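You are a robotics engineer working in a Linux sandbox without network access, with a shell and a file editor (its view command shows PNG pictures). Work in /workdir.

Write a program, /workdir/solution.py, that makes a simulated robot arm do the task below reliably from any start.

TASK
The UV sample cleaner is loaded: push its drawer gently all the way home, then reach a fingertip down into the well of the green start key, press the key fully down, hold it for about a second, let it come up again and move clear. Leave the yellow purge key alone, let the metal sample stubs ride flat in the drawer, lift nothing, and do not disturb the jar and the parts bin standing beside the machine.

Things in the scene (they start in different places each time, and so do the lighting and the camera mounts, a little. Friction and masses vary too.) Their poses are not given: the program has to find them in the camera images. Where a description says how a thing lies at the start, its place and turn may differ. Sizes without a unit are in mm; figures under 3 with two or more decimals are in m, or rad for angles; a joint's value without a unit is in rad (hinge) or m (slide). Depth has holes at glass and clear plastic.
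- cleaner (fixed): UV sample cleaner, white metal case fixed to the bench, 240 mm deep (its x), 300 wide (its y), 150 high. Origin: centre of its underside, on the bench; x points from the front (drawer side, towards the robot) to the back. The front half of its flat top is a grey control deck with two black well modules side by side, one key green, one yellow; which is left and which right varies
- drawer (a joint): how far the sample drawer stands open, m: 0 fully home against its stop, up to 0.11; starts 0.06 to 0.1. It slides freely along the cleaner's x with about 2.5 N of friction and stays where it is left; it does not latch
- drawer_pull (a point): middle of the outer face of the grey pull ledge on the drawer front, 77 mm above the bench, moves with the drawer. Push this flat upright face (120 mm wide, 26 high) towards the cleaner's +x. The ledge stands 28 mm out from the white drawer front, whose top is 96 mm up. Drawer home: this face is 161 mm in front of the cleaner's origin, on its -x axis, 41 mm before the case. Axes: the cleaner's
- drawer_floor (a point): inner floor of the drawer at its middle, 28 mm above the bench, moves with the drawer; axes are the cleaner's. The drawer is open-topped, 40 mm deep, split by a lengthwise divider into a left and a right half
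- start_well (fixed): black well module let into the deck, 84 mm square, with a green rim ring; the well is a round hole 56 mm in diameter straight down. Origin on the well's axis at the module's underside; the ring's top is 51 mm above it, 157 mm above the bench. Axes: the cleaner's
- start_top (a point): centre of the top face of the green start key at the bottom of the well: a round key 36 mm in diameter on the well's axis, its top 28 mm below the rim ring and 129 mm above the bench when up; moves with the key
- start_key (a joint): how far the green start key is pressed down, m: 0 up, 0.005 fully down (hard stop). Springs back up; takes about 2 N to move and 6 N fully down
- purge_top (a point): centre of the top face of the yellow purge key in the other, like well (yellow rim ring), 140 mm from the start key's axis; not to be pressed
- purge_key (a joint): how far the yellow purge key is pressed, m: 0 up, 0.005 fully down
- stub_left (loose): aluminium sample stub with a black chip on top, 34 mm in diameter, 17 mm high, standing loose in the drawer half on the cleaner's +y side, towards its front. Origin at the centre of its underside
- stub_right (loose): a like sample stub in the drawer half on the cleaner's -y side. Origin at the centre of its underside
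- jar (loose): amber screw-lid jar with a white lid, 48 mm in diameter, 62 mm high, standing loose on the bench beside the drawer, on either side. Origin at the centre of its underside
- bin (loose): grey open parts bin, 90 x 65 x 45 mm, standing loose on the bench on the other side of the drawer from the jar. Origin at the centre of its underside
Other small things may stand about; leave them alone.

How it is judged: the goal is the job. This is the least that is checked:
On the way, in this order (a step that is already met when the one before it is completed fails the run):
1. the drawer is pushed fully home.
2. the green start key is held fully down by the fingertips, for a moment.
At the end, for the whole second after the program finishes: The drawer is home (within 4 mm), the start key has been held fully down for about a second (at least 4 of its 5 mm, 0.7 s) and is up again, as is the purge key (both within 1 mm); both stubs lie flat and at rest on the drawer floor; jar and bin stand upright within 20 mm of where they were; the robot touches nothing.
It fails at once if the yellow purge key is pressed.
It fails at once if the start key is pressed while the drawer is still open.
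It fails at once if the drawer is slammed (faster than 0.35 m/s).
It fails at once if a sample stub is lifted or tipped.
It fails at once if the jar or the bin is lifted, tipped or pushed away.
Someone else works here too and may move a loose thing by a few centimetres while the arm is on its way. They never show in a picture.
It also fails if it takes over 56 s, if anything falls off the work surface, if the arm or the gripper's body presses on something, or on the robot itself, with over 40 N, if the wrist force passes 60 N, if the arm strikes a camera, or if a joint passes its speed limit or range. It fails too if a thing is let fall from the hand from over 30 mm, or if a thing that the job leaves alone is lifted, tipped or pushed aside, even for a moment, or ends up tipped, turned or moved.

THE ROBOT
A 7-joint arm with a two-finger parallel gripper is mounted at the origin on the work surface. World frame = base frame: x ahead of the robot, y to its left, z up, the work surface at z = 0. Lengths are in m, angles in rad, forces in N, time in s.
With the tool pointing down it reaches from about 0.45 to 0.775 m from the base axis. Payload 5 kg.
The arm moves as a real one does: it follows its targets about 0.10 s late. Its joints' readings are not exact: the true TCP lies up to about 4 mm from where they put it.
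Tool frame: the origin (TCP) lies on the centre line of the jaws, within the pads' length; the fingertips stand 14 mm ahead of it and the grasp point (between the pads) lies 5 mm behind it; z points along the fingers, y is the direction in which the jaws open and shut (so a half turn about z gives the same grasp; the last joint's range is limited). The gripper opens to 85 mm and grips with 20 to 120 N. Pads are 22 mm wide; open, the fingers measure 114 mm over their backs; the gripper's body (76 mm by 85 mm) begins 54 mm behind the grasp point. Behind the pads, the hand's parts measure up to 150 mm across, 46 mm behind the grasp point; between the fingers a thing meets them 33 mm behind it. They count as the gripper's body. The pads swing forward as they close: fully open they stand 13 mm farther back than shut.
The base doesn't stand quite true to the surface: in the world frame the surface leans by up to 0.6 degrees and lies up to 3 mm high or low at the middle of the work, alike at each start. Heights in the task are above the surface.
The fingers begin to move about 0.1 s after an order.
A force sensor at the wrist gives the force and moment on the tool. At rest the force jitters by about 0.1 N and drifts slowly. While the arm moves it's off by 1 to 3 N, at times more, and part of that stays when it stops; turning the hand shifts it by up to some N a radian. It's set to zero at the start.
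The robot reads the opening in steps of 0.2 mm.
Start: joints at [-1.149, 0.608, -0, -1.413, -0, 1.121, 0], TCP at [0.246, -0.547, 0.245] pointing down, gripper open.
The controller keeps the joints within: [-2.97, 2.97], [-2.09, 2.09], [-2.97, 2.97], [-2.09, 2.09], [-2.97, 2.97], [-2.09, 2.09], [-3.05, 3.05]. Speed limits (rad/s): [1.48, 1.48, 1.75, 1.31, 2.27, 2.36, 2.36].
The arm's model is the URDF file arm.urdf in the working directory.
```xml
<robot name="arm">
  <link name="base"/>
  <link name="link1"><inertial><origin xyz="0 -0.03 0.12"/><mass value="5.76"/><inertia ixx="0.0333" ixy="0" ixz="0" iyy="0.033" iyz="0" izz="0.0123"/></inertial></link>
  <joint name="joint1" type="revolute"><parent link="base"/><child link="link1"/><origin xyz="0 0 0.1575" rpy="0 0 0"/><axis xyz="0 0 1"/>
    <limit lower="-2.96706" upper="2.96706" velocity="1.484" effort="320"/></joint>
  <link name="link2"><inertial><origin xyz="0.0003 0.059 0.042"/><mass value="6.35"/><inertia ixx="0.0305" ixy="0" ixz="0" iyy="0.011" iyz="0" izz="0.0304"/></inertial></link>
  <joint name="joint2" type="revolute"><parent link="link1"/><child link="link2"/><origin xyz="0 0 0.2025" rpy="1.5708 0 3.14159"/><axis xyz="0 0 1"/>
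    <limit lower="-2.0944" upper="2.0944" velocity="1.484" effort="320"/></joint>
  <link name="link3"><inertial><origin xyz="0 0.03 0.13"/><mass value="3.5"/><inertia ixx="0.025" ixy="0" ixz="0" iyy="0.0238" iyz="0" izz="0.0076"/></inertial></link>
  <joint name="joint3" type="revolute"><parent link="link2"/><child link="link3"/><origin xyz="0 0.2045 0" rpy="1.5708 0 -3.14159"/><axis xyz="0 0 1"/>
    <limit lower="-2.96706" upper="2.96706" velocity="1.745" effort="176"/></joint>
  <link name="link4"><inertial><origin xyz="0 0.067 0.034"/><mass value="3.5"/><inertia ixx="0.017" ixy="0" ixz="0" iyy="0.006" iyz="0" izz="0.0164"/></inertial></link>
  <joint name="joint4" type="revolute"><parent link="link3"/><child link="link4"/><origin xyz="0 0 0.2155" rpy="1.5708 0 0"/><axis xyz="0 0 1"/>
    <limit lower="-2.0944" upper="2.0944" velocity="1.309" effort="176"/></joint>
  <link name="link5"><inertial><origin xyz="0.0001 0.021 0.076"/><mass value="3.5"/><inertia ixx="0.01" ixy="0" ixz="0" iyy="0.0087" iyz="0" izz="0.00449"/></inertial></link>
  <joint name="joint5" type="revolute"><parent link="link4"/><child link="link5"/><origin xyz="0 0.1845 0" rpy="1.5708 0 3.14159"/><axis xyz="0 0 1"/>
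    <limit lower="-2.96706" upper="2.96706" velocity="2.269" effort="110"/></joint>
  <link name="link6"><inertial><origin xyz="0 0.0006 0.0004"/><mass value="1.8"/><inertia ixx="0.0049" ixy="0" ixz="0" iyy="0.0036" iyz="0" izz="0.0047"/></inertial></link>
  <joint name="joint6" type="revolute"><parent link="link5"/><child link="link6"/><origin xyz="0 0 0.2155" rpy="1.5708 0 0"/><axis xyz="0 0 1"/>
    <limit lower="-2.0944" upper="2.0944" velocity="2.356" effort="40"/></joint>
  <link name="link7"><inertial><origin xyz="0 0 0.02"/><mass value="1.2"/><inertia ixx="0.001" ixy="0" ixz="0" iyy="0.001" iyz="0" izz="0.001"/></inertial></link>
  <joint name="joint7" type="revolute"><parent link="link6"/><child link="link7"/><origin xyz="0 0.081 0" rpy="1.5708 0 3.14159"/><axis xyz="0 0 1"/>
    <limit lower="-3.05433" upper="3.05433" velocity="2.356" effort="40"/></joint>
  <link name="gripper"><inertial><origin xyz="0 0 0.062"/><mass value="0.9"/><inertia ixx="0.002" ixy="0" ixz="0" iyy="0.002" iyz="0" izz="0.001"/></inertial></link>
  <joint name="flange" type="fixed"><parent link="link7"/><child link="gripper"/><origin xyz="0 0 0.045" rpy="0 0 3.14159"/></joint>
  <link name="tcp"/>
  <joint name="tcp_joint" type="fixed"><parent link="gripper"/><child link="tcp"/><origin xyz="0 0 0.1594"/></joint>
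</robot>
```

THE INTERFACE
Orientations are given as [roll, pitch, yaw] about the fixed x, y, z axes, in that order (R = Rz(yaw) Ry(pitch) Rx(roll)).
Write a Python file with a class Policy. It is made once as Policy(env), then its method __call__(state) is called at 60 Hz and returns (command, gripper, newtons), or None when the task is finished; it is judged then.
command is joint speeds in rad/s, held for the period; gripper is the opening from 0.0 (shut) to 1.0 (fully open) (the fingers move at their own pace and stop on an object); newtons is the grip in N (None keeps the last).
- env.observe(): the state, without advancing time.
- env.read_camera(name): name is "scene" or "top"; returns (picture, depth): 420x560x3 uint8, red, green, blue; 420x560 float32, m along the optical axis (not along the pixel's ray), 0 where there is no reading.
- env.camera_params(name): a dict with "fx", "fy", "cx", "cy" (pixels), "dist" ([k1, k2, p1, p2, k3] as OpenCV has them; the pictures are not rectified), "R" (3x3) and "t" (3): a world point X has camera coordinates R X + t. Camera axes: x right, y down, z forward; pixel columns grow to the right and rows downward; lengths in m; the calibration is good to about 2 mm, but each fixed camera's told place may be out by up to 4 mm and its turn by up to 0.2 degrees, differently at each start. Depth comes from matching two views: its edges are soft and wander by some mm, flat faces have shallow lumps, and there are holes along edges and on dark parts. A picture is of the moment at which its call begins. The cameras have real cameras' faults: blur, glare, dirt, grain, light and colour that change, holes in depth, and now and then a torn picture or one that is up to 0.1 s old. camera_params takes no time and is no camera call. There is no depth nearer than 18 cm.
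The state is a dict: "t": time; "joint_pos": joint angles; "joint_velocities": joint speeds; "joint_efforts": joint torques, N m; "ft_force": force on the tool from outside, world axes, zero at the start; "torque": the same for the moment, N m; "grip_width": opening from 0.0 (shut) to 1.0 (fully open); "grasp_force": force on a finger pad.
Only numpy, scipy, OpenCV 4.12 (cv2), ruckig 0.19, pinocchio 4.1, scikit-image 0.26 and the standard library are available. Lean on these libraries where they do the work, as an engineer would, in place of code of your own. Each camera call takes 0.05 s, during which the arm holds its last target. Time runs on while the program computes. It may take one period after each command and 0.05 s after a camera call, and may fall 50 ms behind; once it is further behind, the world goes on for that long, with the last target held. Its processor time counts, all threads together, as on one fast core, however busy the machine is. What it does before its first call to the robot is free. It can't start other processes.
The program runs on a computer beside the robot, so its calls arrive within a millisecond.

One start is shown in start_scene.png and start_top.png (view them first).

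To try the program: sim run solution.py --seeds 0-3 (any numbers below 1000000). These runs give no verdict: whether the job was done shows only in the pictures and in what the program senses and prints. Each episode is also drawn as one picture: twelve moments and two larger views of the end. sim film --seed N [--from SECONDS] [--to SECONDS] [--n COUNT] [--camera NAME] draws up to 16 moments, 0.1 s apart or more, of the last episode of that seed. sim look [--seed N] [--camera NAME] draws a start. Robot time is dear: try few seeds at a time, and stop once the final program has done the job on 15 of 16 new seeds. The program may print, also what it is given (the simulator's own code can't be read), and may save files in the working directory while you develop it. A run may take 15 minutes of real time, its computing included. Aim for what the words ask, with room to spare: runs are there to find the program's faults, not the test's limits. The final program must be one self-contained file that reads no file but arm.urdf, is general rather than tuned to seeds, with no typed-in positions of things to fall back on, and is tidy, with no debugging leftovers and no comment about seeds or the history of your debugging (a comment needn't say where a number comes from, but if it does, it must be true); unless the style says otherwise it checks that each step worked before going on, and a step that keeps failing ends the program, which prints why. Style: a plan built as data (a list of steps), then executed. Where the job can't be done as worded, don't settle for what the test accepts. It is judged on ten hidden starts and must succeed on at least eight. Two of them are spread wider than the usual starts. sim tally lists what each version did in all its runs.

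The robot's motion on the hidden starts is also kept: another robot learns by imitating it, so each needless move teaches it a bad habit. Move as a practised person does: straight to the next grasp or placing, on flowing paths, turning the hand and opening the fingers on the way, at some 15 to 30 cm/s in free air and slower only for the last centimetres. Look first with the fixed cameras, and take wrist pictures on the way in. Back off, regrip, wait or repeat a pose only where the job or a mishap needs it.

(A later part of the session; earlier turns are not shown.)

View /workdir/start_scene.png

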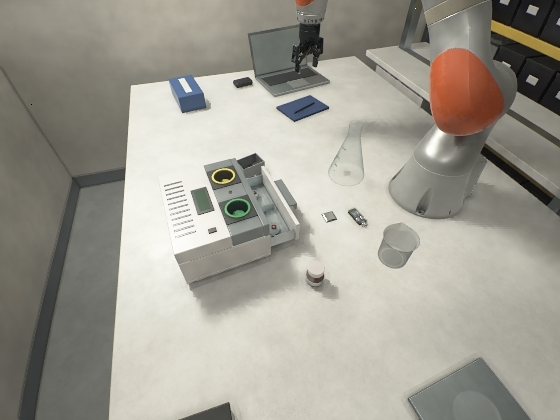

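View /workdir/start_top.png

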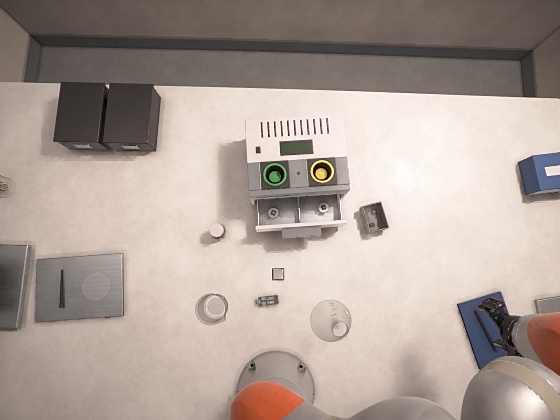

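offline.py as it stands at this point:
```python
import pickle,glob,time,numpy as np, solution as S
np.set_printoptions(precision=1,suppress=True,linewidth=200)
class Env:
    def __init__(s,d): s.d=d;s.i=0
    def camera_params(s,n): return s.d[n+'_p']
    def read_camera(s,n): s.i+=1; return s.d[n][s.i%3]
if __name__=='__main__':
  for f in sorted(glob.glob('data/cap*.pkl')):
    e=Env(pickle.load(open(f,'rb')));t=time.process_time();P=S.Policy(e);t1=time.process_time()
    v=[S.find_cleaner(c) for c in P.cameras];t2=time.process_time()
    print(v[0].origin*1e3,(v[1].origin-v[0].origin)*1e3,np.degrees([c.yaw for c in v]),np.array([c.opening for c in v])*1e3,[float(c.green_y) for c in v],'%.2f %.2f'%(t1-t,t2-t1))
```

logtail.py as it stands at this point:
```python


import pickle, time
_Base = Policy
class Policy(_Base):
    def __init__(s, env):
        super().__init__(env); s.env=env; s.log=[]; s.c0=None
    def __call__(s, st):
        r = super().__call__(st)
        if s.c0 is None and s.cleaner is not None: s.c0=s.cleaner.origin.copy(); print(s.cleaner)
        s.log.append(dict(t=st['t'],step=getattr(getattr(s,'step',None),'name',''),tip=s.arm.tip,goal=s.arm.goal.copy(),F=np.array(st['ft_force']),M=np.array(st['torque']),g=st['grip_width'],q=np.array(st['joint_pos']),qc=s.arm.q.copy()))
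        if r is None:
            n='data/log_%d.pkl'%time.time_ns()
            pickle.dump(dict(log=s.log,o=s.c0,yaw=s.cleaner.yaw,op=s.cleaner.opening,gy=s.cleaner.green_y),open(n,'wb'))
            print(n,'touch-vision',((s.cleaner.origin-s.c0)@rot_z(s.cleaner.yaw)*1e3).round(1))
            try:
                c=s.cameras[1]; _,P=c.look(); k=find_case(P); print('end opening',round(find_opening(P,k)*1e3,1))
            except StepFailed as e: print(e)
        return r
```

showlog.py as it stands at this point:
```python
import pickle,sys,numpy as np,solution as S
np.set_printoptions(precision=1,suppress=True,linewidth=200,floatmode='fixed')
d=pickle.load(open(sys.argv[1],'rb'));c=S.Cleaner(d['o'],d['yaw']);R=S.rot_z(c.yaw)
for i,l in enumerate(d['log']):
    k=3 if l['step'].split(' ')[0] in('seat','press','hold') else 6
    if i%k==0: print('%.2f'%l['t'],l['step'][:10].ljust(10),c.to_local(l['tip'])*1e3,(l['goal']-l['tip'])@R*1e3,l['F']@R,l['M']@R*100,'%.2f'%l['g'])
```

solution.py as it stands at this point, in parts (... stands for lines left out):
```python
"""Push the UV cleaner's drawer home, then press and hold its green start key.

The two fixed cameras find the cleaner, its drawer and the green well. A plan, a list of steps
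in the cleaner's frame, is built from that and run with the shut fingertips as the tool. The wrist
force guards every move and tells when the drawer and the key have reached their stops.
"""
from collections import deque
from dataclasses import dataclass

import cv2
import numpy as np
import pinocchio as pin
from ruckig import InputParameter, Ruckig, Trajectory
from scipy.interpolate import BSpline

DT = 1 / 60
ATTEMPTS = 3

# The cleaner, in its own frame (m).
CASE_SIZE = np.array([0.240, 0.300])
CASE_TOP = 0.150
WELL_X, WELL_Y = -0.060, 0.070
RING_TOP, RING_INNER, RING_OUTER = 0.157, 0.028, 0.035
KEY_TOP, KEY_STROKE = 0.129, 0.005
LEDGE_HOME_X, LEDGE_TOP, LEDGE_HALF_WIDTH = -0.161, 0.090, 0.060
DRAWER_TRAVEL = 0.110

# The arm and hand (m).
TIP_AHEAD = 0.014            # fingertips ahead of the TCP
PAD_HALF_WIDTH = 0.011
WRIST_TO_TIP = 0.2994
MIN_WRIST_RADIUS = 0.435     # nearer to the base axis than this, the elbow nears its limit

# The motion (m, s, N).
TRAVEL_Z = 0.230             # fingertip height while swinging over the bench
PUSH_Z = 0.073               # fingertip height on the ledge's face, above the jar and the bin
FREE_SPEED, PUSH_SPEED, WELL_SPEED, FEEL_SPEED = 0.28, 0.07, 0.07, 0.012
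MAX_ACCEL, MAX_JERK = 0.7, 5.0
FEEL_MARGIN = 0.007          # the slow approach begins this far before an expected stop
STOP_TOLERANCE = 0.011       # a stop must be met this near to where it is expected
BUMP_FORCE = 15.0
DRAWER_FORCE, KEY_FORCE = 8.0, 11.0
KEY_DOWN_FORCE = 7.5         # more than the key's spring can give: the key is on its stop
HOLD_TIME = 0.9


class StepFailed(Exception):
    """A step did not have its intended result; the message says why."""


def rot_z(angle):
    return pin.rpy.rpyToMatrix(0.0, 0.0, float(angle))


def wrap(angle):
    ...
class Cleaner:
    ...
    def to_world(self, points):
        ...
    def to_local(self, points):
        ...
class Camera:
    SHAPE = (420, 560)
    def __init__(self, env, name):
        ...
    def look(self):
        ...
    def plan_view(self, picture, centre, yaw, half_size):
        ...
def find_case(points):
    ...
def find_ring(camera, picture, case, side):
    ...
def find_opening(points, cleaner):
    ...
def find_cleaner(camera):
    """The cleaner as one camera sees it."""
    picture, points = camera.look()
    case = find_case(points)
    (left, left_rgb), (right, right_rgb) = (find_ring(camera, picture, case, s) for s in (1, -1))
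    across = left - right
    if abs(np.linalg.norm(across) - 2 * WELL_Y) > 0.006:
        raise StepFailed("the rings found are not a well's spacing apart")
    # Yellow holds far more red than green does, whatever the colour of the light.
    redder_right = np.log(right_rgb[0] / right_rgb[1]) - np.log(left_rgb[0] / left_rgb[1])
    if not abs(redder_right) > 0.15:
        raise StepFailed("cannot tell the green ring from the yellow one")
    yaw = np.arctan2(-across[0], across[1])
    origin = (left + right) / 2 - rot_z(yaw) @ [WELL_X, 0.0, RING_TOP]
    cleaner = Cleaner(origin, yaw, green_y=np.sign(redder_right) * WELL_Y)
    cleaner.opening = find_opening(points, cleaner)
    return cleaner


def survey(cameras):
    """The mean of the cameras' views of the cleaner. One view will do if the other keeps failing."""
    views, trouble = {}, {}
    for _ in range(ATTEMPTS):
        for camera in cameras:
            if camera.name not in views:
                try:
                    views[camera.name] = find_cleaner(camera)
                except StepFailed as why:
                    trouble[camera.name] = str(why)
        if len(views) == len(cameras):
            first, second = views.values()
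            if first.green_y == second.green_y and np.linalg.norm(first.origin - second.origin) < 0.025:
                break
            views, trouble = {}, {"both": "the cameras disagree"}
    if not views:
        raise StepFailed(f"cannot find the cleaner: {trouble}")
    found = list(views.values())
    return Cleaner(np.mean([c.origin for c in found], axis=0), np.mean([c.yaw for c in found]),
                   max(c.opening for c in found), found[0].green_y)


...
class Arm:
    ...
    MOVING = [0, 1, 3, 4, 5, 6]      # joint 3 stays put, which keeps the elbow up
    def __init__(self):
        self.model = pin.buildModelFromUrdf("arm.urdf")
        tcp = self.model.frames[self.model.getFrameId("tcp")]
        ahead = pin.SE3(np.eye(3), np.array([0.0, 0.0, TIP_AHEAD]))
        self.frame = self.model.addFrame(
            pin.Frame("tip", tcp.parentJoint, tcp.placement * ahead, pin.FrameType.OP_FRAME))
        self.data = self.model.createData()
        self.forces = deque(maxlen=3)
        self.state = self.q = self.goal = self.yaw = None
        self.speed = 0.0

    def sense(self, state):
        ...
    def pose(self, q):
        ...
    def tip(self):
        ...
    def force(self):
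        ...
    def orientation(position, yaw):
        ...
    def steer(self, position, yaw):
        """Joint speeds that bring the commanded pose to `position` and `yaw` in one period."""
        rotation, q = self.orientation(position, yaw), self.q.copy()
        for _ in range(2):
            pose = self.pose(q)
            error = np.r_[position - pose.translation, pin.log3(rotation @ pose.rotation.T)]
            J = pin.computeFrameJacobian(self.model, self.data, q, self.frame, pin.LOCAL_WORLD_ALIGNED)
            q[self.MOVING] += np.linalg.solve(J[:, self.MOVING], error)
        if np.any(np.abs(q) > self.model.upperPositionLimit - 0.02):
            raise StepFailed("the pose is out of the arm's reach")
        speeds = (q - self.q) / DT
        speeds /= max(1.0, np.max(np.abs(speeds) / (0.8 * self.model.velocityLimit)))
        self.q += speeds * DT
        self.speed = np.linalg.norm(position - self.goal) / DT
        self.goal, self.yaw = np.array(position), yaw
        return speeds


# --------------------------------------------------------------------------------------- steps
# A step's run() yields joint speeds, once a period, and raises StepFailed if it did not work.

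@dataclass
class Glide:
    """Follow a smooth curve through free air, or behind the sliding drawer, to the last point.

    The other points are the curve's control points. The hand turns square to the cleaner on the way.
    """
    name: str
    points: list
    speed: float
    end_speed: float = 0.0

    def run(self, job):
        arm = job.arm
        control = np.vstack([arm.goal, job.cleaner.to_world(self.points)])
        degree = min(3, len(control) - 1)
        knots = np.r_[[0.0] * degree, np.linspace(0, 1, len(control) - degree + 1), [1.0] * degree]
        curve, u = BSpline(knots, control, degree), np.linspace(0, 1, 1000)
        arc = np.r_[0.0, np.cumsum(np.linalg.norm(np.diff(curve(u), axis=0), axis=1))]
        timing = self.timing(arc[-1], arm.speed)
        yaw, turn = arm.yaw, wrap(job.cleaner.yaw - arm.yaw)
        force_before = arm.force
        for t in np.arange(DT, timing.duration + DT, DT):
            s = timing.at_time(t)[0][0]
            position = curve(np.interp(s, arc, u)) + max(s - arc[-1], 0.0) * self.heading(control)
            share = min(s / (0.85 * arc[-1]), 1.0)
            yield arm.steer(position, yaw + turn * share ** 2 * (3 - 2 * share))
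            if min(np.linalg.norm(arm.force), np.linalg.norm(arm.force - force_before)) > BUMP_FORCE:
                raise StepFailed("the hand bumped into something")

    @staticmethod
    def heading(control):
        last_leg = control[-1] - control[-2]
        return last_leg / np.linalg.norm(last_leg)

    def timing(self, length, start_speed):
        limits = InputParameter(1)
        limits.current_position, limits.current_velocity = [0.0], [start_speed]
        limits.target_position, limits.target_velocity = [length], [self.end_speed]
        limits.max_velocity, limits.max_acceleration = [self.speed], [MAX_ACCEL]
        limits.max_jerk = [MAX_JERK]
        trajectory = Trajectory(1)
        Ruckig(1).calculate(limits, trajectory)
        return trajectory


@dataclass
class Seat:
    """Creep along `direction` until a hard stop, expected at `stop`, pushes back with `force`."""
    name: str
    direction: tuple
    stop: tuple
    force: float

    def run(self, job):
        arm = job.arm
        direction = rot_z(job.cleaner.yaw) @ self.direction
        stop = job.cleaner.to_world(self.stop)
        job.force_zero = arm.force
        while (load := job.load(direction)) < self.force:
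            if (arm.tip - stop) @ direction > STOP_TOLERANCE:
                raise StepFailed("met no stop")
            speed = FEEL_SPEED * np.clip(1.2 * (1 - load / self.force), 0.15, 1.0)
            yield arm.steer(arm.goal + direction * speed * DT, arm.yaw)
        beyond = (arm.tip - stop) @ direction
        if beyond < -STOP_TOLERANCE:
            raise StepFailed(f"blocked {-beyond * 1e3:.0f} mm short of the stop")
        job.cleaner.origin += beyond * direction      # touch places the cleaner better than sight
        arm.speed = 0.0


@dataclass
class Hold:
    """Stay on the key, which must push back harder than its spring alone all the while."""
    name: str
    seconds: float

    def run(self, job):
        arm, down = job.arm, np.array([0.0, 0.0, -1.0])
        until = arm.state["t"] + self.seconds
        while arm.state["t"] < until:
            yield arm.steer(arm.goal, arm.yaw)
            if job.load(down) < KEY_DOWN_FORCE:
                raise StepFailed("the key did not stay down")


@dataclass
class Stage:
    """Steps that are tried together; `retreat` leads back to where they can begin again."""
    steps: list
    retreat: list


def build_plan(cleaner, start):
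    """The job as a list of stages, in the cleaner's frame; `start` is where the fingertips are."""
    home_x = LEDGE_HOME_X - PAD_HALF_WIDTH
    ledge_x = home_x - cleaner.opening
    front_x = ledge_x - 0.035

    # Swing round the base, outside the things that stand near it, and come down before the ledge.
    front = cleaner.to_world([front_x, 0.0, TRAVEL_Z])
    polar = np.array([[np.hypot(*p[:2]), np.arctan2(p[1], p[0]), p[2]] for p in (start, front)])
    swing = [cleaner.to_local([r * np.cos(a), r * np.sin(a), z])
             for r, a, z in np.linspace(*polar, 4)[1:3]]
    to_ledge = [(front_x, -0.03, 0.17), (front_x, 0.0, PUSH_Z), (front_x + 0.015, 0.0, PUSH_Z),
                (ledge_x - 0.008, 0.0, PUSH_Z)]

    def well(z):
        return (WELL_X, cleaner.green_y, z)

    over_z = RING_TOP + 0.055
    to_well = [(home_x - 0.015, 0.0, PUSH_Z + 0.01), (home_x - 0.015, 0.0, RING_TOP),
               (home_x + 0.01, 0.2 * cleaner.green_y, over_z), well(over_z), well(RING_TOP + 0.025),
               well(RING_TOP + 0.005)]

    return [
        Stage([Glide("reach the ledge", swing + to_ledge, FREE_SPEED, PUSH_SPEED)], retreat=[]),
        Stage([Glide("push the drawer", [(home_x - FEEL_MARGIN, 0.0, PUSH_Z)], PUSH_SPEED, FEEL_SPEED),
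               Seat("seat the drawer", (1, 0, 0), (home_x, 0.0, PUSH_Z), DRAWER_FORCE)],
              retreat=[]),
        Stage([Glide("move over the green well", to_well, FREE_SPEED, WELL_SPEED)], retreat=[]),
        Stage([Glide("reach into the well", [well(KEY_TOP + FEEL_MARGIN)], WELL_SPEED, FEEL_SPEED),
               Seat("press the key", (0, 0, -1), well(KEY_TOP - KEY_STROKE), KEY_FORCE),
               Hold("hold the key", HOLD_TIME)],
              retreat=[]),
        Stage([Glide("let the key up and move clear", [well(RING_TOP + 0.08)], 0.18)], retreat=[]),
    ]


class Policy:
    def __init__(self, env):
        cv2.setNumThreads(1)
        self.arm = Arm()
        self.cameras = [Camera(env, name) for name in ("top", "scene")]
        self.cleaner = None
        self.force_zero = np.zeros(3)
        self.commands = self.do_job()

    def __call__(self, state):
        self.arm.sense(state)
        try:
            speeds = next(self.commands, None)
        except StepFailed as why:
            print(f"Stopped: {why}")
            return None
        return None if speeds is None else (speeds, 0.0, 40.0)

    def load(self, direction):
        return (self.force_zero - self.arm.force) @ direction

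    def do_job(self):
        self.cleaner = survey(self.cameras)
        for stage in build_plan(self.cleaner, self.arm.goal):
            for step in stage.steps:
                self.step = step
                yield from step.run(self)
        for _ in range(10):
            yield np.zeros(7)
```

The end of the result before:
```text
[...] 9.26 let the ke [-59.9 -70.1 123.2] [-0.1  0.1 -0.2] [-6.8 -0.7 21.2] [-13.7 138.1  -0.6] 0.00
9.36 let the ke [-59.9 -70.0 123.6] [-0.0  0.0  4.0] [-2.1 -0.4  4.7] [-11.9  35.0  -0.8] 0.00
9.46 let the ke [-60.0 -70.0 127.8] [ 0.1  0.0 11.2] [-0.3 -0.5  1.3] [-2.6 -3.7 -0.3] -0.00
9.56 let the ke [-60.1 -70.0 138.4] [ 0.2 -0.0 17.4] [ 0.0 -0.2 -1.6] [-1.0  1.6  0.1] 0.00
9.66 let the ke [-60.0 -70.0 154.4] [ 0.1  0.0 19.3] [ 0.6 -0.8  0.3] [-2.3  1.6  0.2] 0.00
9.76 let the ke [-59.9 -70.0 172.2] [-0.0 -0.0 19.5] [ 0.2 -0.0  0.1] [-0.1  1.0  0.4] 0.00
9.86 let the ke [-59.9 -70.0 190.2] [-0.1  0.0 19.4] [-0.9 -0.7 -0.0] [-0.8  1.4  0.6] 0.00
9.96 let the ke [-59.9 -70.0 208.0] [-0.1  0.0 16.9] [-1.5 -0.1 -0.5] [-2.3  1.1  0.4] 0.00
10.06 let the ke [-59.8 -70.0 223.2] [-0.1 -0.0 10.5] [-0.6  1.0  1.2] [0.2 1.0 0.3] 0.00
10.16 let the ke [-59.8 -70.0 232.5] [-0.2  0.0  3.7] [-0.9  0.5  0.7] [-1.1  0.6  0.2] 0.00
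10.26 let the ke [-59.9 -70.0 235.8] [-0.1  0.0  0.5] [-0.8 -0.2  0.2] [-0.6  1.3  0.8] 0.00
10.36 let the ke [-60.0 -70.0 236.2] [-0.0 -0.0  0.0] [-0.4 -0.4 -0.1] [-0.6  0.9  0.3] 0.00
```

```bash
cd /workdir; python - <<'E'
s=open('solution.py').read()
head=s[:s.index('# --------------------------------------------------------------------------------------- steps')]
head=head.replace('''MIN_WRIST_RADIUS = 0.435     # nearer to the base axis than this, the elbow nears its limit
''','''MIN_WRIST_RADIUS = 0.435     # nearer to the base axis than this, the elbow nears its limit
STIFFNESS = 28e3             # N/m, roughly, with the fingertips against a hard stop
''')
a=head.index('FREE_SPEED, PUSH');b=head.index('\n\nclass StepFailed')
head=head[:a]+'''FREE_SPEED, LIFT_SPEED, PUSH_SPEED, WELL_SPEED = 0.28, 0.18, 0.07, 0.06
RELEASE_SPEED, FEEL_SPEED = 0.025, 0.012
MAX_ACCEL, MAX_JERK = 0.7, 5.0
FEEL_MARGIN = 0.007          # the slow approach begins this far before an expected touch
STOP_TOLERANCE = 0.012       # a stop must be met this near to where it is expected
BUMP_FORCE = 15.0
DRAWER_FORCE = 6.0           # on top of the drawer's friction
KEY_FORCE = 11.0
KEY_SPRING_FORCE = 7.0       # more than the key's spring gives: the key is on its stop
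HOLD_TIME = 0.9
'''+head[b:]
head=head.replace('''The two fixed cameras find the cleaner, its drawer and the green well. A plan, a list of steps
in the cleaner's frame, is built from that and run with the shut fingertips as the tool. The wrist
force guards every move and tells when the drawer and the key have reached their stops.''','''The two fixed cameras find the cleaner, its drawer and the green well. A plan, a list of stages
and their steps in the cleaner's frame, is built from that and run with the shut fingertips as the
tool. The wrist force guards the moves and tells when the drawer and the key are on their stops.''')
head=head.replace("from collections import deque\n","from collections import deque\nfrom collections.abc import Callable\n").replace("ATTEMPTS = 3\n","LOOKS = 3\nUP = np.array([0.0, 0.0, 1.0])\n").replace("range(ATTEMPTS)","range(LOOKS)")
head=head.replace("green_y=np.sign(redder_right) * WELL_Y","green_y=WELL_Y if redder_right > 0 else -WELL_Y")
head=head.replace('''        self.speed = 0.0

    def sense''','''        self.velocity = np.zeros(3)

    def sense''').replace("self.speed = np.linalg.norm(position - self.goal) / DT","self.velocity = (position - self.goal) / DT")
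head=head.rstrip()+'''

    def advance(self, velocity):
        return self.steer(self.goal + velocity * DT, self.yaw)

    def halt(self, preload=(0.0, 0.0, 0.0)):
        """Take back the lead the command has over the lagging arm, all but what gives `preload` (N)."""
        for position in np.linspace(self.goal, self.tip + np.asarray(preload) / STIFFNESS, 3)[1:]:
            yield self.steer(position, self.yaw)
        self.velocity = np.zeros(3)


'''
tail='''# --------------------------------------------------------------------------------------- steps
# A step's run() yields joint speeds, once a period, and raises StepFailed if it did not work.
# Points and directions are given in the cleaner's frame.

@dataclass
class Glide:
    """Follow a smooth curve to the last point, turning the hand square to the cleaner on the way.

    The other points are the curve's control points. `relative` points count from the fingertips.
    """
    name: str
    points: list
    speed: float
    end_speed: float = 0.0
    relative: bool = False

    def run(self, job):
        arm = job.arm
        points = np.array(self.points) + (job.cleaner.to_local(arm.goal) if self.relative else 0.0)
        control = np.vstack([arm.goal, job.cleaner.to_world(points)])
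        degree = min(3, len(control) - 1)
        knots = np.r_[[0.0] * degree, np.linspace(0, 1, len(control) - degree + 1), [1.0] * degree]
        curve, u = BSpline(knots, control, degree), np.linspace(0, 1, 1000)
        arc = np.r_[0.0, np.cumsum(np.linalg.norm(np.diff(curve(u), axis=0), axis=1))]
        timing = self.timing(arc[-1], np.linalg.norm(arm.velocity))
        yaw, turn = arm.yaw, wrap(job.cleaner.yaw - arm.yaw)
        for t in np.arange(DT, timing.duration, DT):
            (s,), _, _ = timing.at_time(t)
            share = np.clip(s / (0.85 * arc[-1]), 0.0, 1.0)
            yield arm.steer(curve(np.interp(s, arc, u)), yaw + turn * share ** 2 * (3 - 2 * share))
            if -arm.force @ arm.velocity > BUMP_FORCE * np.linalg.norm(arm.velocity):
                raise StepFailed("the hand bumped into something")

    def timing(self, length, start_speed):
        limits = InputParameter(1)
        limits.current_position, limits.current_velocity = [0.0], [start_speed]
        limits.target_position, limits.target_velocity = [length], [self.end_speed]
        limits.max_velocity, limits.max_acceleration = [self.speed], [MAX_ACCEL]
        limits.max_jerk = [MAX_JERK]
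        trajectory = Trajectory(1)
        Ruckig(1).calculate(limits, trajectory)
        return trajectory


@dataclass
class Seat:
    """Creep along `direction` until a hard stop, expected at `stop`, pushes back with `force`."""
    name: str
    direction: tuple
    stop: tuple
    force: float

    def run(self, job):
        arm = job.arm
        direction = rot_z(job.cleaner.yaw) @ self.direction
        stop = job.cleaner.to_world(self.stop)
        job.force_zero = arm.force
        while (load := job.load(direction)) < self.force:
            if (arm.tip - stop) @ direction > STOP_TOLERANCE:
                raise StepFailed("met no stop")
            yield arm.advance(direction * FEEL_SPEED * np.clip(1.2 * (1 - load / self.force), 0.15, 1.0))
        beyond = (arm.tip - stop) @ direction
        if beyond < -STOP_TOLERANCE:
            raise StepFailed(f"blocked {-beyond * 1e3:.0f} mm short of the stop")
        job.cleaner.origin += beyond * direction      # touch places the cleaner better than sight
        yield from arm.halt(self.force * direction)


@dataclass
class Hold:
    """Press down with a steady `force`; the key must stay on its stop all the while."""
    name: str
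    force: float
    seconds: float

    def run(self, job):
        arm, rate = job.arm, 4.0      # 1/s: slow beside the arm's lag
        until = arm.state["t"] + self.seconds
        while arm.state["t"] < until:
            load = job.load(-UP)
            if load < KEY_SPRING_FORCE:
                raise StepFailed("the key did not stay down")
            yield arm.advance(UP * rate * (load - self.force) / STIFFNESS)


@dataclass
class Release:
    """Rise off the key; its spring must be felt to carry it up behind the fingertips."""
    name: str

    def run(self, job):
        arm = job.arm
        bottom, on_key, off_key = arm.tip[2], [], []
        while (rise := arm.tip[2] - bottom) < KEY_STROKE + 0.003:
            if 0.4 * KEY_STROKE < rise < 0.9 * KEY_STROKE:
                on_key.append(arm.state["ft_force"][2])
            elif rise > KEY_STROKE + 0.001:
                off_key.append(arm.state["ft_force"][2])
            yield arm.advance(UP * RELEASE_SPEED)
        if on_key and off_key and np.mean(on_key) - np.mean(off_key) < 1.0:
            raise StepFailed("the key was not felt to come up")


@dataclass
class Confirm:
    """Go on as soon as `test(arm)` holds, waiting a second at most."""
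    name: str
    test: Callable

    def run(self, job):
        until = job.arm.state["t"] + 1.0
        while not self.test(job.arm):
            if job.arm.state["t"] > until:
                raise StepFailed("not so")
            yield job.arm.advance(np.zeros(3))


# ---------------------------------------------------------------------------------------- plan

@dataclass
class Stage:
    """Lists of steps, tried in turn until one works. The hand makes its `retreat` after each failure."""
    name: str
    tries: list
    retreat: Glide


def fingers_shut(arm):
    return arm.state["grip_width"] < 0.05


def at_rest_and_free(arm):
    return np.linalg.norm(arm.tip - arm.goal) < 0.001 and np.linalg.norm(arm.force) < BUMP_FORCE / 2


def build_plan(cleaner, start):
    """The job as a list of stages; `start` is where the fingertips are, in the world."""
    home_x = LEDGE_HOME_X - PAD_HALF_WIDTH
    ledge_x = home_x - cleaner.opening
    front_x = ledge_x - 0.035
    over_z = RING_TOP + 0.055

    def well(z, aside=0.0):
        return (WELL_X, cleaner.green_y + aside, z)

    def back_off(*offset):
        return Glide("back off", [offset], PUSH_SPEED, relative=True)

    def push(speed):
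        return [Glide("push the ledge", [(home_x - FEEL_MARGIN, 0.0, PUSH_Z)], speed, FEEL_SPEED),
                Seat("seat the drawer", (1, 0, 0), (home_x, 0.0, PUSH_Z), DRAWER_FORCE)]

    def press(speed, aside=0.0):
        return [Glide("reach into the well", [well(KEY_TOP + FEEL_MARGIN, aside)], speed, FEEL_SPEED),
                Seat("press the key", (0, 0, -1), well(KEY_TOP - KEY_STROKE, aside), KEY_FORCE),
                Hold("hold the key", KEY_FORCE, HOLD_TIME)]

    def press_again(aside):
        return [Glide("aim again", [well(RING_TOP + 0.015, aside)], WELL_SPEED), *press(WELL_SPEED / 3, aside)]

    # Swing round the base, outside the things that stand near it, and come down before the ledge.
    front = cleaner.to_world([front_x, 0.0, TRAVEL_Z])
    polar = [[np.hypot(x, y), np.arctan2(y, x), z] for x, y, z in (start, front)]
    to_ledge = [cleaner.to_local([r * np.cos(a), r * np.sin(a), z]) for r, a, z in np.linspace(*polar, 4)[1:3]]
    to_ledge += [(front_x, -0.03, 0.17), (front_x, 0.0, PUSH_Z), (front_x + 0.015, 0.0, PUSH_Z),
                 (ledge_x - 0.008, 0.0, PUSH_Z)]
    # Leave the ledge squarely, rise in front of the case and arch over into the well's mouth.
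    to_well = [(home_x - 0.008, 0.0, PUSH_Z), (home_x - 0.014, 0.0, PUSH_Z + 0.012),
               (home_x - 0.012, 0.0, RING_TOP), (home_x + 0.01, 0.2 * cleaner.green_y, over_z),
               well(over_z), well(RING_TOP + 0.025), well(RING_TOP + 0.005)]

    return [
        Stage("reach the drawer",
              [[Glide("swing to the ledge", to_ledge, FREE_SPEED, PUSH_SPEED),
                Confirm("fingers shut", fingers_shut)]],
              back_off(-0.01, 0.0, 0.04)),
        Stage("push the drawer home",
              [push(PUSH_SPEED), push(PUSH_SPEED / 3)],
              back_off(-0.03, 0.0, 0.0)),
        Stage("reach the green well",
              [[Glide("arch over to the well", to_well, FREE_SPEED, WELL_SPEED)]],
              back_off(-0.01, 0.0, 0.04)),
        # The drawer's stop has fixed the well's x by touch, so a miss can only be sideways.
        Stage("press the start key",
              [press(WELL_SPEED), press_again(0.009), press_again(-0.009)],
              back_off(0.0, 0.0, 0.05)),
        Stage("let go and move clear",
              [[Release("let the key up"),
                Glide("rise out of the well", [well(RING_TOP + 0.08)], LIFT_SPEED),
                Confirm("hand at rest and free", at_rest_and_free)]],
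              back_off(0.0, 0.0, 0.05)),
    ]


class Policy:
    def __init__(self, env):
        cv2.setNumThreads(1)
        self.arm = Arm()
        self.cameras = [Camera(env, name) for name in ("top", "scene")]
        self.cleaner = None
        self.force_zero = np.zeros(3)
        self.commands = self.do_job()

    def __call__(self, state):
        self.arm.sense(state)
        try:
            speeds = next(self.commands, None)
        except StepFailed as why:
            print(f"Stopped: {why}")
            return None
        return None if speeds is None else (speeds, 0.0, 40.0)

    def load(self, direction):
        """How hard the fingertips push along `direction`, counted from the start of the last Seat."""
        return (self.force_zero - self.arm.force) @ direction

    def do_job(self):
        self.cleaner = survey(self.cameras)
        for stage in build_plan(self.cleaner, self.arm.goal):
            yield from self.do_stage(stage)
        print("Done: the drawer is home and the start key was pressed, held and released.")

    def do_stage(self, stage):
        for steps in stage.tries:
            try:
                for step in steps:
                    yield from step.run(self)
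                return
            except StepFailed as why:
                print(f"{step.name}: {why}")
            yield from self.arm.halt()
            yield from stage.retreat.run(self)
        raise StepFailed(f"could not {stage.name}")
'''
open('solution.py','w').write(head+tail)
E
python - <<'E'
s=open('/workdir/solution.py').read()
s=s.replace('''        points = np.array(self.points) + (job.cleaner.to_local(arm.goal) if self.relative else 0.0)
''','''        points = np.array(self.points) + (job.cleaner.to_local(arm.goal) if self.relative else 0.0)
''').replace('''Glide("rise out of the well", [well(RING_TOP + 0.08)], LIFT_SPEED),''','''Glide("rise out of the well", [(0.0, 0.0, 0.10)], LIFT_SPEED, relative=True),''').replace('raise StepFailed("not so")','raise StepFailed("could not be confirmed")')
open('/workdir/solution.py','w').write(s)
E
cat > logtail.py <<'E'


import pickle, time
_Base = Policy
_cur = ['']
def _wrap(cls):
    f=cls.run
    def run(s,job):
        _cur[0]=s.name
        yield from f(s,job)
    cls.run=run
for _c in (Glide,Seat,Hold,Release,Confirm): _wrap(_c)
_fc=find_cleaner
def find_cleaner(cam):
    try: c=_fc(cam)
    except StepFailed as e: print(cam.name,'FAILED',e); raise
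    print(cam.name,(c.origin*1e3).round(1),round(np.degrees(c.yaw),1),round(c.opening*1e3),c.green_y); return c
class Policy(_Base):
    def __init__(s, env):
        super().__init__(env); s.env=env; s.log=[]; s.c0=None
    def __call__(s, st):
        r = super().__call__(st)
        if s.c0 is None and s.cleaner is not None: s.c0=s.cleaner.origin.copy()
        s.log.append(dict(t=st['t'],step=_cur[0],tip=s.arm.tip,goal=s.arm.goal.copy(),F=np.array(st['ft_force']),M=np.array(st['torque']),g=st['grip_width'],q=np.array(st['joint_pos']),qc=s.arm.q.copy()))
        if r is None and s.cleaner is not None:
            n='data/log_%d.pkl'%time.time_ns()
            pickle.dump(dict(log=s.log,o=s.c0,yaw=s.cleaner.yaw,op=s.cleaner.opening,gy=s.cleaner.green_y),open(n,'wb'))
            print(n,'touch-vision',((s.cleaner.origin-s.c0)@rot_z(s.cleaner.yaw)*1e3).round(1))
            try:
                c=s.cameras[1]; _,P=c.look(); k=find_case(P); print('end opening',round(find_opening(P,k)*1e3,1))
            except StepFailed as e: print(e)
        return r
E
rm data/log*; cat solution.py logtail.py > dev.py; sim run dev.py --seeds 2-4; sed -i "s/in('seat','press','hold')/in('seat','press','hold','let')/" showlog.py;  python showlog.py $(ls data/log*|head -1) | awk 'NR>28'
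```

```text
seed 2: ran (12.27 s, 0.05 s of it while the program computed)
  peaks (forces smoothed over 0.04 s; joint_speed as a share of its limit): {'wrist_N': 18.54, 'joint_speed': 0.59}
  printed:
    top [703.1  -0.    8.5] -10.2 66 -0.07
    scene [6.985e+02 4.400e+00 4.000e-01] -10.4 67 -0.07
    Done: the drawer is home and the start key was pressed, held and released.
    data/log_1799213711447189811.pkl touch-vision [-0.8  0.  -1.4]
    end opening -3.8
seed 3: ran (11.82 s)
  peaks (forces smoothed over 0.04 s; joint_speed as a share of its limit): {'wrist_N': 16.68, 'joint_speed': 0.7}
  printed:
    top [668.  -68.6   5.4] 2.2 85 -0.07
    scene [669.3 -63.2   4.4] 2.0 87 -0.07
    Done: the drawer is home and the start key was pressed, held and released.
    data/log_1799213710164601016.pkl touch-vision [-3.   0.  -1.3]
    end opening -1.5
seed 4: ran (12.56 s, 0.06 s of it while the program computed)
  peaks (forces smoothed over 0.04 s; joint_speed as a share of its limit): {'wrist_N': 18.03, 'joint_speed': 0.77}
  printed:
    top [ 7.147e+02 -3.090e+01 -5.000e-01] -10.7 91 0.07
    scene [716.5 -26.8   4.3] -10.4 91 0.07
    Done: the drawer is home and the start key was pressed, held and released.
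    data/log_1799213712940556454.pkl touch-vision [1.7 0.  0.7]
    end opening 0.7
seed 2 drawn, picture: /workdir/pics/film_13_2.png
seed 3 drawn, picture: /workdir/pics/film_13_3.png
seed 4 drawn, picture: /workdir/pics/film_13_4.png
3 run
3.10 push the l [-256.0    0.0   72.9] [ 8.0 -0.0  0.1] [-4.5 -0.7 -3.0] [-13.0  52.8  -0.6] 0.00
3.20 push the l [-249.0   -0.0   72.9] [8.0 0.0 0.1] [-3.4 -0.8 -2.8] [-11.9  54.6   0.6] 0.00
3.30 push the l [-242.0    0.0   72.9] [ 8.0 -0.0  0.1] [-3.0 -0.8 -2.8] [-12.4  57.3  -0.4] 0.00
3.40 push the l [-235.0   -0.0   72.9] [8.0 0.0 0.1] [-3.7 -0.9 -2.9] [-16.2  59.7  -0.3] 0.00
3.50 push the l [-228.1   -0.0   72.9] [8.0 0.0 0.1] [-3.6 -1.1 -2.5] [-18.6  61.7  -0.6] 0.00
3.60 push the l [-221.0   -0.0   72.9] [8.0 0.0 0.1] [-3.6 -1.0 -2.3] [-22.1  61.6  -1.1] 0.00
3.70 push the l [-214.0   -0.1   72.9] [8.0 0.1 0.1] [-2.8 -1.4 -2.5] [-28.8  62.7  -1.1] 0.00
3.80 push the l [-207.0   -0.1   72.9] [8.0 0.1 0.1] [-2.7 -1.2 -2.5] [-37.9  62.2  -2.8] 0.00
3.90 push the l [-200.0   -0.1   72.9] [8.0 0.1 0.1] [-2.9 -2.1 -1.7] [-44.5  61.6  -2.9] 0.00
4.00 push the l [-193.0   -0.2   72.9] [7.9 0.2 0.1] [-3.0 -3.0 -1.0] [-49.8  61.5  -3.6] 0.00
4.10 push the l [-186.1   -0.2   72.9] [5.8 0.2 0.1] [-2.5 -2.4 -0.5] [-46.0  55.3  -2.7] 0.00
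4.20 seat the d [-181.2   -0.1   72.9] [2.5 0.1 0.1] [-1.1 -2.1 -0.4] [-45.2  46.1  -3.4] 0.00
4.25 seat the d [-179.9   -0.1   73.0] [1.8 0.1 0.0] [-2.3 -2.4  0.2] [-47.2  49.0  -2.3] 0.00
4.30 seat the d [-179.1   -0.2   72.9] [1.6 0.2 0.1] [-2.5 -2.2  0.4] [-47.6  52.2  -3.1] 0.00
4.35 seat the d [-178.5   -0.1   73.0] [1.6 0.1 0.0] [-2.9 -2.5 -0.0] [-46.7  53.3  -3.2] 0.00
4.40 seat the d [-177.9   -0.2   72.9] [1.5 0.2 0.1] [-2.7 -2.3  0.3] [-47.2  52.4  -3.1] 0.00
4.45 seat the d [-177.3   -0.1   72.9] [1.5 0.1 0.1] [-3.1 -2.3  0.4] [-47.8  53.7  -2.2] 0.00
4.50 seat the d [-176.7   -0.2   73.0] [1.5 0.2 0.0] [-3.0 -2.2  0.2] [-47.8  53.9  -2.9] 0.00
4.55 seat the d [-176.1   -0.1   72.9] [1.5 0.1 0.1] [-2.9 -2.0  0.3] [-47.4  53.0  -2.7] 0.00
4.60 seat the d [-175.6   -0.1   72.9] [1.5 0.1 0.1] [-2.9 -2.3  0.4] [-48.8  53.1  -2.9] 0.00
4.65 seat the d [-175.0   -0.2   73.0] [1.4 0.2 0.0] [-5.0 -2.5  1.7] [-52.6 124.2  -2.6] 0.00
4.70 seat the d [-174.9   -0.2   72.9] [ 0.1  0.0 -0.0] [-12.6  -2.6   9.2] [-55.3 249.2  -3.0] 0.00
4.80 arch over  [-175.0   -0.2   72.9] [-0.6  0.1  0.0] [-5.3 -1.7  3.9] [-35.3  97.6  -1.3] 0.00
4.90 arch over  [-175.9   -0.1   73.0] [-5.0  0.1  1.7] [ 0.5  0.4 -0.7] [-0.4 -5.6  0.4] 0.00
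5.00 arch over  [-180.7   -0.0   75.2] [-5.5  0.0 10.6] [-0.3 -0.2 -2.4] [-0.9  0.6  0.1] 0.00
5.10 arch over  [-185.7    0.0   85.5] [-1.9 -0.0 19.9] [-1.2 -1.0 -2.2] [-0.7  4.1  0.7] 0.00
5.20 arch over  [-187.4   -0.0  104.2] [ 0.7 -0.6 26.9] [-1.3 -0.3 -1.7] [ 0.2  2.7 -0.3] 0.00
5.30 arch over  [-186.5   -0.7  129.1] [ 3.8 -2.2 29.5] [ 0.0  0.2 -1.8] [2.0 3.1 0.3] 0.00
5.40 arch over  [-182.5   -2.9  156.1] [ 9.3 -5.7 28.0] [-1.0  1.3  0.8] [ 4.4  6.2 -0.4] 0.00
5.50 arch over  [-173.0   -8.5  181.4] [ 18.5 -10.9  20.1] [-2.3  0.7  1.0] [ 5.4 11.6 -0.3] 0.00
5.60 arch over  [-155.2  -18.7  199.2] [ 24.2 -13.9   9.3] [-1.1  0.9  2.2] [ 3.4  6.3 -0.5] 0.00
5.70 arch over  [-132.4  -31.5  207.6] [ 25.9 -14.6   2.2] [-1.3  1.5  2.3] [1.2 0.7 0.3] 0.00
5.80 arch over  [-108.2  -44.9  209.5] [ 25.5 -14.2  -3.9] [-0.5 -0.0  0.3] [-0.5  0.0 -0.0] 0.00
5.90 arch over  [-84.8 -57.8 205.5] [ 18.2 -10.1 -13.4] [-0.4  0.0  1.8] [-4.0 -8.0 -0.1] 0.00
6.00 arch over  [-68.8 -66.8 193.1] [  5.6  -3.1 -16.8] [ 1.1 -1.5 -0.1] [ -7.9 -13.5   0.1] 0.00
6.10 arch over  [-64.0 -69.5 177.8] [  1.1  -0.5 -11.3] [ 0.8 -1.0 -1.2] [-2.9 -4.4  0.0] 0.00
6.20 reach into [-63.2 -69.9 167.5] [ 0.2 -0.1 -7.3] [-0.5 -0.7 -0.8] [-1.1 -0.4  0.4] 0.00
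6.30 reach into [-63.0 -70.0 160.8] [ 0.0 -0.0 -6.6] [-0.4  0.2 -0.0] [-0.3 -0.1 -0.3] 0.00
6.40 reach into [-63.0 -70.0 154.7] [ 0.0  0.0 -6.5] [ 0.4  0.7 -0.8] [-0.4  0.1 -0.2] 0.00
6.50 reach into [-62.9 -70.0 148.7] [-0.0  0.0 -6.5] [-0.4 -0.1  0.1] [-0.5 -0.3 -0.3] 0.00
6.60 reach into [-63.0 -70.0 142.8] [ 0.0  0.0 -5.3] [-0.0 -0.0  0.6] [-1.0  0.2  0.2] 0.00
6.70 press the  [-63.0 -70.0 138.1] [ 0.1  0.0 -2.3] [-0.4  0.5 -0.8] [ 0.6  0.7 -0.9] 0.00
6.75 press the  [-63.0 -70.0 136.8] [ 0.1 -0.0 -1.6] [ 0.1  0.3 -0.3] [ 0.1  0.5 -0.6] 0.00
6.80 press the  [-63.0 -70.0 136.0] [ 0.1 -0.0 -1.4] [-0.1 -0.1 -0.4] [-1.3  0.1  0.2] 0.00
6.85 press the  [-63.0 -70.0 135.3] [ 0.0 -0.0 -1.3] [-0.3  0.0 -0.4] [0.1 0.2 0.1] 0.00
6.90 press the  [-63.0 -70.0 134.7] [-0.0 -0.0 -1.3] [-0.1 -0.0 -0.4] [-0.3  0.1 -0.8] 0.00
6.95 press the  [-63.0 -70.0 134.1] [ 0.0  0.0 -1.3] [-0.3  0.2 -0.3] [0.0 0.8 0.6] 0.00
7.00 press the  [-63.0 -70.0 133.5] [-0.0  0.0 -1.3] [ 0.0 -0.1 -0.2] [-0.8  0.0 -0.3] 0.00
7.05 press the  [-62.9 -70.0 132.9] [-0.0  0.0 -1.3] [-0.0 -0.0 -0.1] [-1.3 -0.4 -0.5] 0.00
7.10 press the  [-63.0 -70.0 132.3] [ 0.0  0.0 -1.3] [ 0.0  0.1 -0.1] [-0.4  0.2  0.2] 0.00
7.15 press the  [-63.0 -70.0 131.7] [ 0.0  0.0 -1.3] [ 0.1 -0.1 -0.5] [-0.3 -0.5 -0.4] 0.00
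7.20 press the  [-62.9 -70.0 131.1] [-0.0  0.0 -1.3] [-0.3 -0.1 -0.2] [-1.1 -0.4 -0.1] 0.00
7.25 press the  [-62.9 -70.0 130.5] [-0.0  0.0 -1.3] [ 0.0 -0.0 -0.2] [-0.4  0.9  0.9] 0.00
7.30 press the  [-62.9 -70.0 129.9] [-0.0  0.0 -1.3] [-0.1 -0.2 -0.3] [-0.5  0.3  0.1] 0.00
7.35 press the  [-63.0 -70.0 129.3] [ 0.0  0.0 -1.3] [-0.4 -0.0 -0.1] [-0.4  0.2 -0.5] 0.00
7.40 press the  [-62.9 -70.0 128.7] [-0.0 -0.0 -1.3] [-0.3 -0.1 -0.4] [-0.3 -0.1 -0.2] 0.00
7.45 press the  [-63.0 -70.0 128.1] [ 0.0  0.0 -1.3] [-0.2  0.1 -0.1] [-0.3  0.7  0.7] 0.00
7.50 press the  [-62.9 -70.0 127.5] [-0.0  0.0 -1.3] [-0.5 -0.1  1.9] [-1.6 11.1  0.1] -0.00
7.55 press the  [-62.9 -70.0 127.0] [-0.0  0.0 -1.3] [-0.7 -0.1  2.1] [-2.4 14.1  0.3] -0.00
7.60 press the  [-62.9 -70.1 126.4] [-0.0  0.1 -1.2] [-1.0 -0.2  2.9] [-2.2 16.7  0.2] -0.00
7.65 press the  [-62.9 -70.0 125.9] [-0.0  0.0 -1.2] [-1.2 -0.3  3.2] [-2.2 18.6  0.1] -0.00
7.70 press the  [-62.9 -70.0 125.4] [-0.0  0.0 -1.1] [-1.2 -0.3  3.6] [-3.5 21.7 -0.9] -0.00
7.75 press the  [-62.9 -70.0 124.9] [-0.0  0.0 -1.1] [-1.3 -0.1  4.0] [-4.1 23.8  0.1] -0.00
7.80 press the  [-62.9 -70.1 124.5] [-0.0  0.1 -1.0] [-1.6 -0.5  4.4] [-3.4 26.9 -0.7] -0.00
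7.85 press the  [-62.9 -70.1 124.1] [-0.0  0.1 -1.0] [-1.5 -0.5  4.7] [-4.7 27.3 -0.7] -0.00
7.90 press the  [-62.9 -70.0 123.7] [-0.0  0.0 -0.9] [-1.8 -0.2  5.3] [-5.1 30.6 -0.1] -0.00
7.95 press the  [-62.9 -70.1 123.3] [-0.0  0.1 -0.9] [-1.8 -0.1  5.4] [-5.7 31.0 -0.4] -0.00
8.00 press the  [-62.9 -70.0 123.0] [-0.1  0.0 -0.9] [-1.8 -0.2  5.5] [-5.0 33.5 -0.2] -0.00
8.05 press the  [-62.9 -70.1 122.7] [-0.0  0.1 -0.8] [-3.0 -0.0 11.9] [-0.8 63.8 -0.6] -0.00
8.10 hold the k [-62.9 -70.1 122.6] [-0.0 -0.0 -0.3] [-4.9  0.6 17.5] [ 10.7 103.4  -0.8] 0.00
8.15 hold the k [-62.9 -70.1 122.7] [-0.0  0.0 -0.3] [-5.1  1.0 15.3] [ 20.1 107.1  -0.3] 0.00
8.20 hold the k [-62.9 -70.1 122.7] [ 0.0  0.0 -0.3] [-4.9  1.1 12.9] [ 22.5 101.6  -0.3] -0.00
8.25 hold the k [-62.9 -70.1 122.7] [ 0.0  0.0 -0.3] [-4.5  1.1 11.9] [21.7 94.5 -0.4] -0.00
8.30 hold the k [-62.9 -70.1 122.7] [ 0.0  0.0 -0.3] [-4.4  1.0 11.5] [20.5 91.1  0.9] -0.00
8.35 hold the k [-62.9 -70.1 122.7] [ 0.0  0.0 -0.3] [-4.2  1.0 11.0] [18.9 88.9 -0.3] -0.00
8.40 hold the k [-62.9 -70.1 122.7] [ 0.0  0.0 -0.3] [-4.2  0.9 10.9] [20.0 87.0 -0.9] -0.00
8.45 hold the k [-62.9 -70.1 122.7] [ 0.0  0.0 -0.3] [-4.1  1.0 10.6] [18.2 86.5 -0.4] -0.00
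8.50 hold the k [-62.9 -70.1 122.7] [ 0.0  0.0 -0.3] [-4.1  0.9 10.6] [18.8 84.3 -0.3] -0.00
8.55 hold the k [-62.9 -70.1 122.8] [-0.0  0.0 -0.3] [-4.1  0.8 10.5] [18.1 83.9 -0.8] -0.00
8.60 hold the k [-62.9 -70.1 122.7] [ 0.0  0.0 -0.3] [-4.0  0.9 10.4] [16.6 83.2  0.4] -0.00
8.65 hold the k [-63.0 -70.1 122.7] [ 0.1  0.0 -0.3] [-4.0  0.9 10.4] [18.4 84.2 -1.0] -0.00
8.70 hold the k [-62.9 -70.1 122.7] [ 0.0  0.0 -0.3] [-4.0  0.9 10.3] [19.5 83.2 -0.1] -0.00
8.75 hold the k [-62.9 -70.1 122.7] [ 0.0  0.0 -0.3] [-3.9  0.9 10.3] [18.6 82.9 -0.9] -0.00
8.80 hold the k [-62.9 -70.1 122.7] [ 0.0  0.0 -0.3] [-4.0  0.9 10.3] [19.0 82.4  0.1] -0.00
8.85 hold the k [-62.9 -70.1 122.8] [ 0.0  0.0 -0.3] [-4.0  0.8 10.2] [18.1 81.8 -0.8] -0.00
8.90 hold the k [-62.9 -70.1 122.7] [ 0.0  0.0 -0.3] [-4.0  0.9 10.1] [17.8 81.8 -0.1] -0.00
8.95 hold the k [-62.9 -70.1 122.7] [ 0.0  0.0 -0.3] [-4.0  0.9 10.3] [17.7 82.2 -0.7] -0.00
9.00 let the ke [-62.9 -70.1 122.8] [0.0 0.0 0.1] [-3.8  0.9 10.1] [17.9 81.1 -0.9] -0.00
9.05 let the ke [-62.9 -70.1 122.8] [0.0 0.0 1.3] [-3.3  0.9  8.1] [16.1 69.1 -0.3] -0.00
9.10 let the ke [-62.9 -70.1 123.2] [0.0 0.0 2.1] [-1.6  0.6  4.7] [ 8.6 40.6  0.1] -0.00
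9.15 let the ke [-62.9 -70.1 124.2] [0.0 0.0 2.4] [-1.6  0.4  4.3] [11.2 40.5 -0.4] -0.00
9.20 let the ke [-63.0 -70.1 125.3] [ 0.1 -0.0  2.6] [-1.9  0.6  3.6] [13.4 38.5 -0.8] -0.00
9.25 let the ke [-63.0 -70.1 126.5] [ 0.1 -0.0  2.6] [-1.9  0.8  2.8] [13.6 34.3  0.8] -0.00
9.30 let the ke [-63.0 -70.0 127.7] [ 0.1 -0.0  2.7] [-1.7  0.4  2.0] [16.3 28.6  0.4] -0.00
9.35 let the ke [-62.9 -70.1 128.9] [0.0 0.0 2.7] [-0.5 -0.0 -0.2] [-0.1 -0.1 -0.2] 0.00
9.40 let the ke [-62.9 -70.1 130.1] [0.0 0.0 2.7] [-0.4 -0.1 -0.1] [ 0.1 -0.3 -0.1] 0.00
9.50 rise out o [-62.9 -70.1 132.7] [0.0 0.0 3.2] [ 0.1 -0.5  0.2] [-0.1 -0.5 -0.1] 0.00
9.60 rise out o [-63.0 -70.1 135.8] [0.1 0.0 7.1] [-0.3 -0.2 -0.7] [-0.2  1.2 -0.1] 0.00
9.70 rise out o [-63.0 -70.1 142.7] [ 0.1 -0.0 13.9] [-0.2 -0.4 -1.7] [-0.8 -0.2 -0.1] 0.00
9.80 rise out o [-63.0 -70.1 155.8] [ 0.1 -0.0 18.5] [-0.7  0.5 -0.7] [-0.7 -0.1 -1.3] 0.00
9.90 rise out o [-62.9 -70.1 172.8] [ 0.0  0.0 19.5] [ 0.1 -0.6  0.4] [-0.4 -0.2 -0.4] 0.00
10.00 rise out o [-62.9 -70.1 190.7] [-0.0  0.0 19.2] [-0.3 -0.2 -1.2] [-0.7 -0.1 -0.4] 0.00
10.10 rise out o [-62.8 -70.1 208.3] [-0.1  0.0 15.8] [-0.0  0.4  0.3] [ 0.8 -0.2  0.2] 0.00
10.20 rise out o [-62.8 -70.1 222.5] [-0.2  0.1  9.0] [-0.5  0.3  1.4] [-0.3  1.2  0.3] 0.00
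10.30 rise out o [-62.7 -70.1 230.6] [-0.2  0.1  2.7] [-0.4 -0.6  1.4] [-0.6  0.5 -0.2] 0.00
```

```bash
cd /workdir; cat solution.py logtail.py > inject.py; cat >> inject.py <<'E'
_sv=survey
def survey(c):
    k=_sv(c); k.origin=k.to_world([0,0.020,0]); return k
E
sim run inject.py --seeds 5; python showlog.py $(ls data/log*|tail -1) | awk '/reach into|back off|aim/'|head -60
cat > margins.py <<'E'
import pickle,glob,numpy as np,cv2, solution as S
from offline import Env
np.set_printoptions(precision=2,suppress=True,linewidth=200)
mm=cv2.minMaxLoc; sc=[]
def f(a): r=mm(a); sc.append(r[1]); return r
cv2.minMaxLoc=f
for fn in sorted(glob.glob('data/cap*.pkl')):
    P=S.Policy(Env(pickle.load(open(fn,'rb'))));o=[]
    for c in P.cameras:
        pic,pts=c.look();k=S.find_case(pts);sc.clear();(l,a),(r,b)=[S.find_ring(c,pic,k,s) for s in(1,-1)]
        o+=[*sc,np.log(b[0]/b[1]*a[1]/a[0]),np.linalg.norm(l-r)*1e3]
        if c.name=='top': B=pts[(pts[:,0]>.72)&(pts[:,0]<.85)&(pts[:,1]>.45)&(pts[:,1]<.65)];h=np.percentile(B[:,2],[10,50,90]) if len(B) else None
    print(np.array(o),'boxes z',h)
E
python margins.py; sim film --seed 4 --from 3.6 --to 6.0 --n 6 --camera scene
```

```text
seed 5: stopped at 6.73 s: the force at the wrist passed 60 N (6.73 s, 0.05 s of it while the program computed)
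  peaks (forces smoothed over 0.04 s; joint_speed as a share of its limit): {'wrist_N': 64.91, 'joint_speed': 0.7}
  printed:
    top [676.3  -8.9   2.1] -5.4 58 0.07
    scene [679.   -8.6   2.5] -5.3 59 0.07
    reach into the well: the hand bumped into something
seed 5 drawn, picture: /workdir/pics/film_14_5.png
1 run
7.16 reach into [-58.5  69.9 166.2] [ 0.2  0.1 -7.0] [ 0.3 -0.6 -0.9] [ 0.1 -2.6  0.3] 0.00
7.26 reach into [-58.3  70.0 159.7] [ 0.1  0.0 -6.5] [0.1 0.2 0.2] [ 0.6 -1.7  0.7] 0.00
7.36 reach into [-58.3  70.0 153.7] [ 0.0  0.0 -6.5] [ 0.6 -0.1  0.2] [-0.5 -1.7  0.1] 0.00
7.46 reach into [-58.2  70.0 147.7] [-0.0 -0.0 -6.5] [0.1 0.3 0.5] [-0.3 -1.9 -0.1] 0.00
7.56 reach into [-58.2  70.0 141.8] [-0.0  0.0 -4.8] [0.5 0.1 0.1] [-0.4  0.1  0.1] 0.00
[  0.88   0.91   0.32 139.4    0.85   0.87   0.41 140.  ] boxes z [0.  0.1 0.1]
[  0.91   0.88  -0.49 139.2    0.85   0.78  -0.38 139.6 ] boxes z [0.  0.1 0.1]
[  0.89   0.88  -0.44 139.8    0.85   0.81  -0.44 140.4 ] boxes z [-0.    0.09  0.1 ]
[  0.88   0.88  -0.39 139.8    0.84   0.79  -0.39 140.  ] boxes z [-0.    0.09  0.1 ]
[  0.89   0.91   0.48 139.8    0.83   0.86   0.43 140.4 ] boxes z [-0.    0.09  0.09]
[  0.89   0.9    0.42 139.8    0.83   0.84   0.49 141.  ] boxes z [-0.    0.09  0.1 ]
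[  0.89   0.9    0.42 139.8    0.81   0.84   0.45 140.2 ] boxes z [-0.01  0.09  0.09]
[  0.86   0.89   0.4  139.4    0.87   0.87   0.5  140.2 ] boxes z [0.   0.09 0.1 ]
picture: /workdir/pics/part_0_4.png
```

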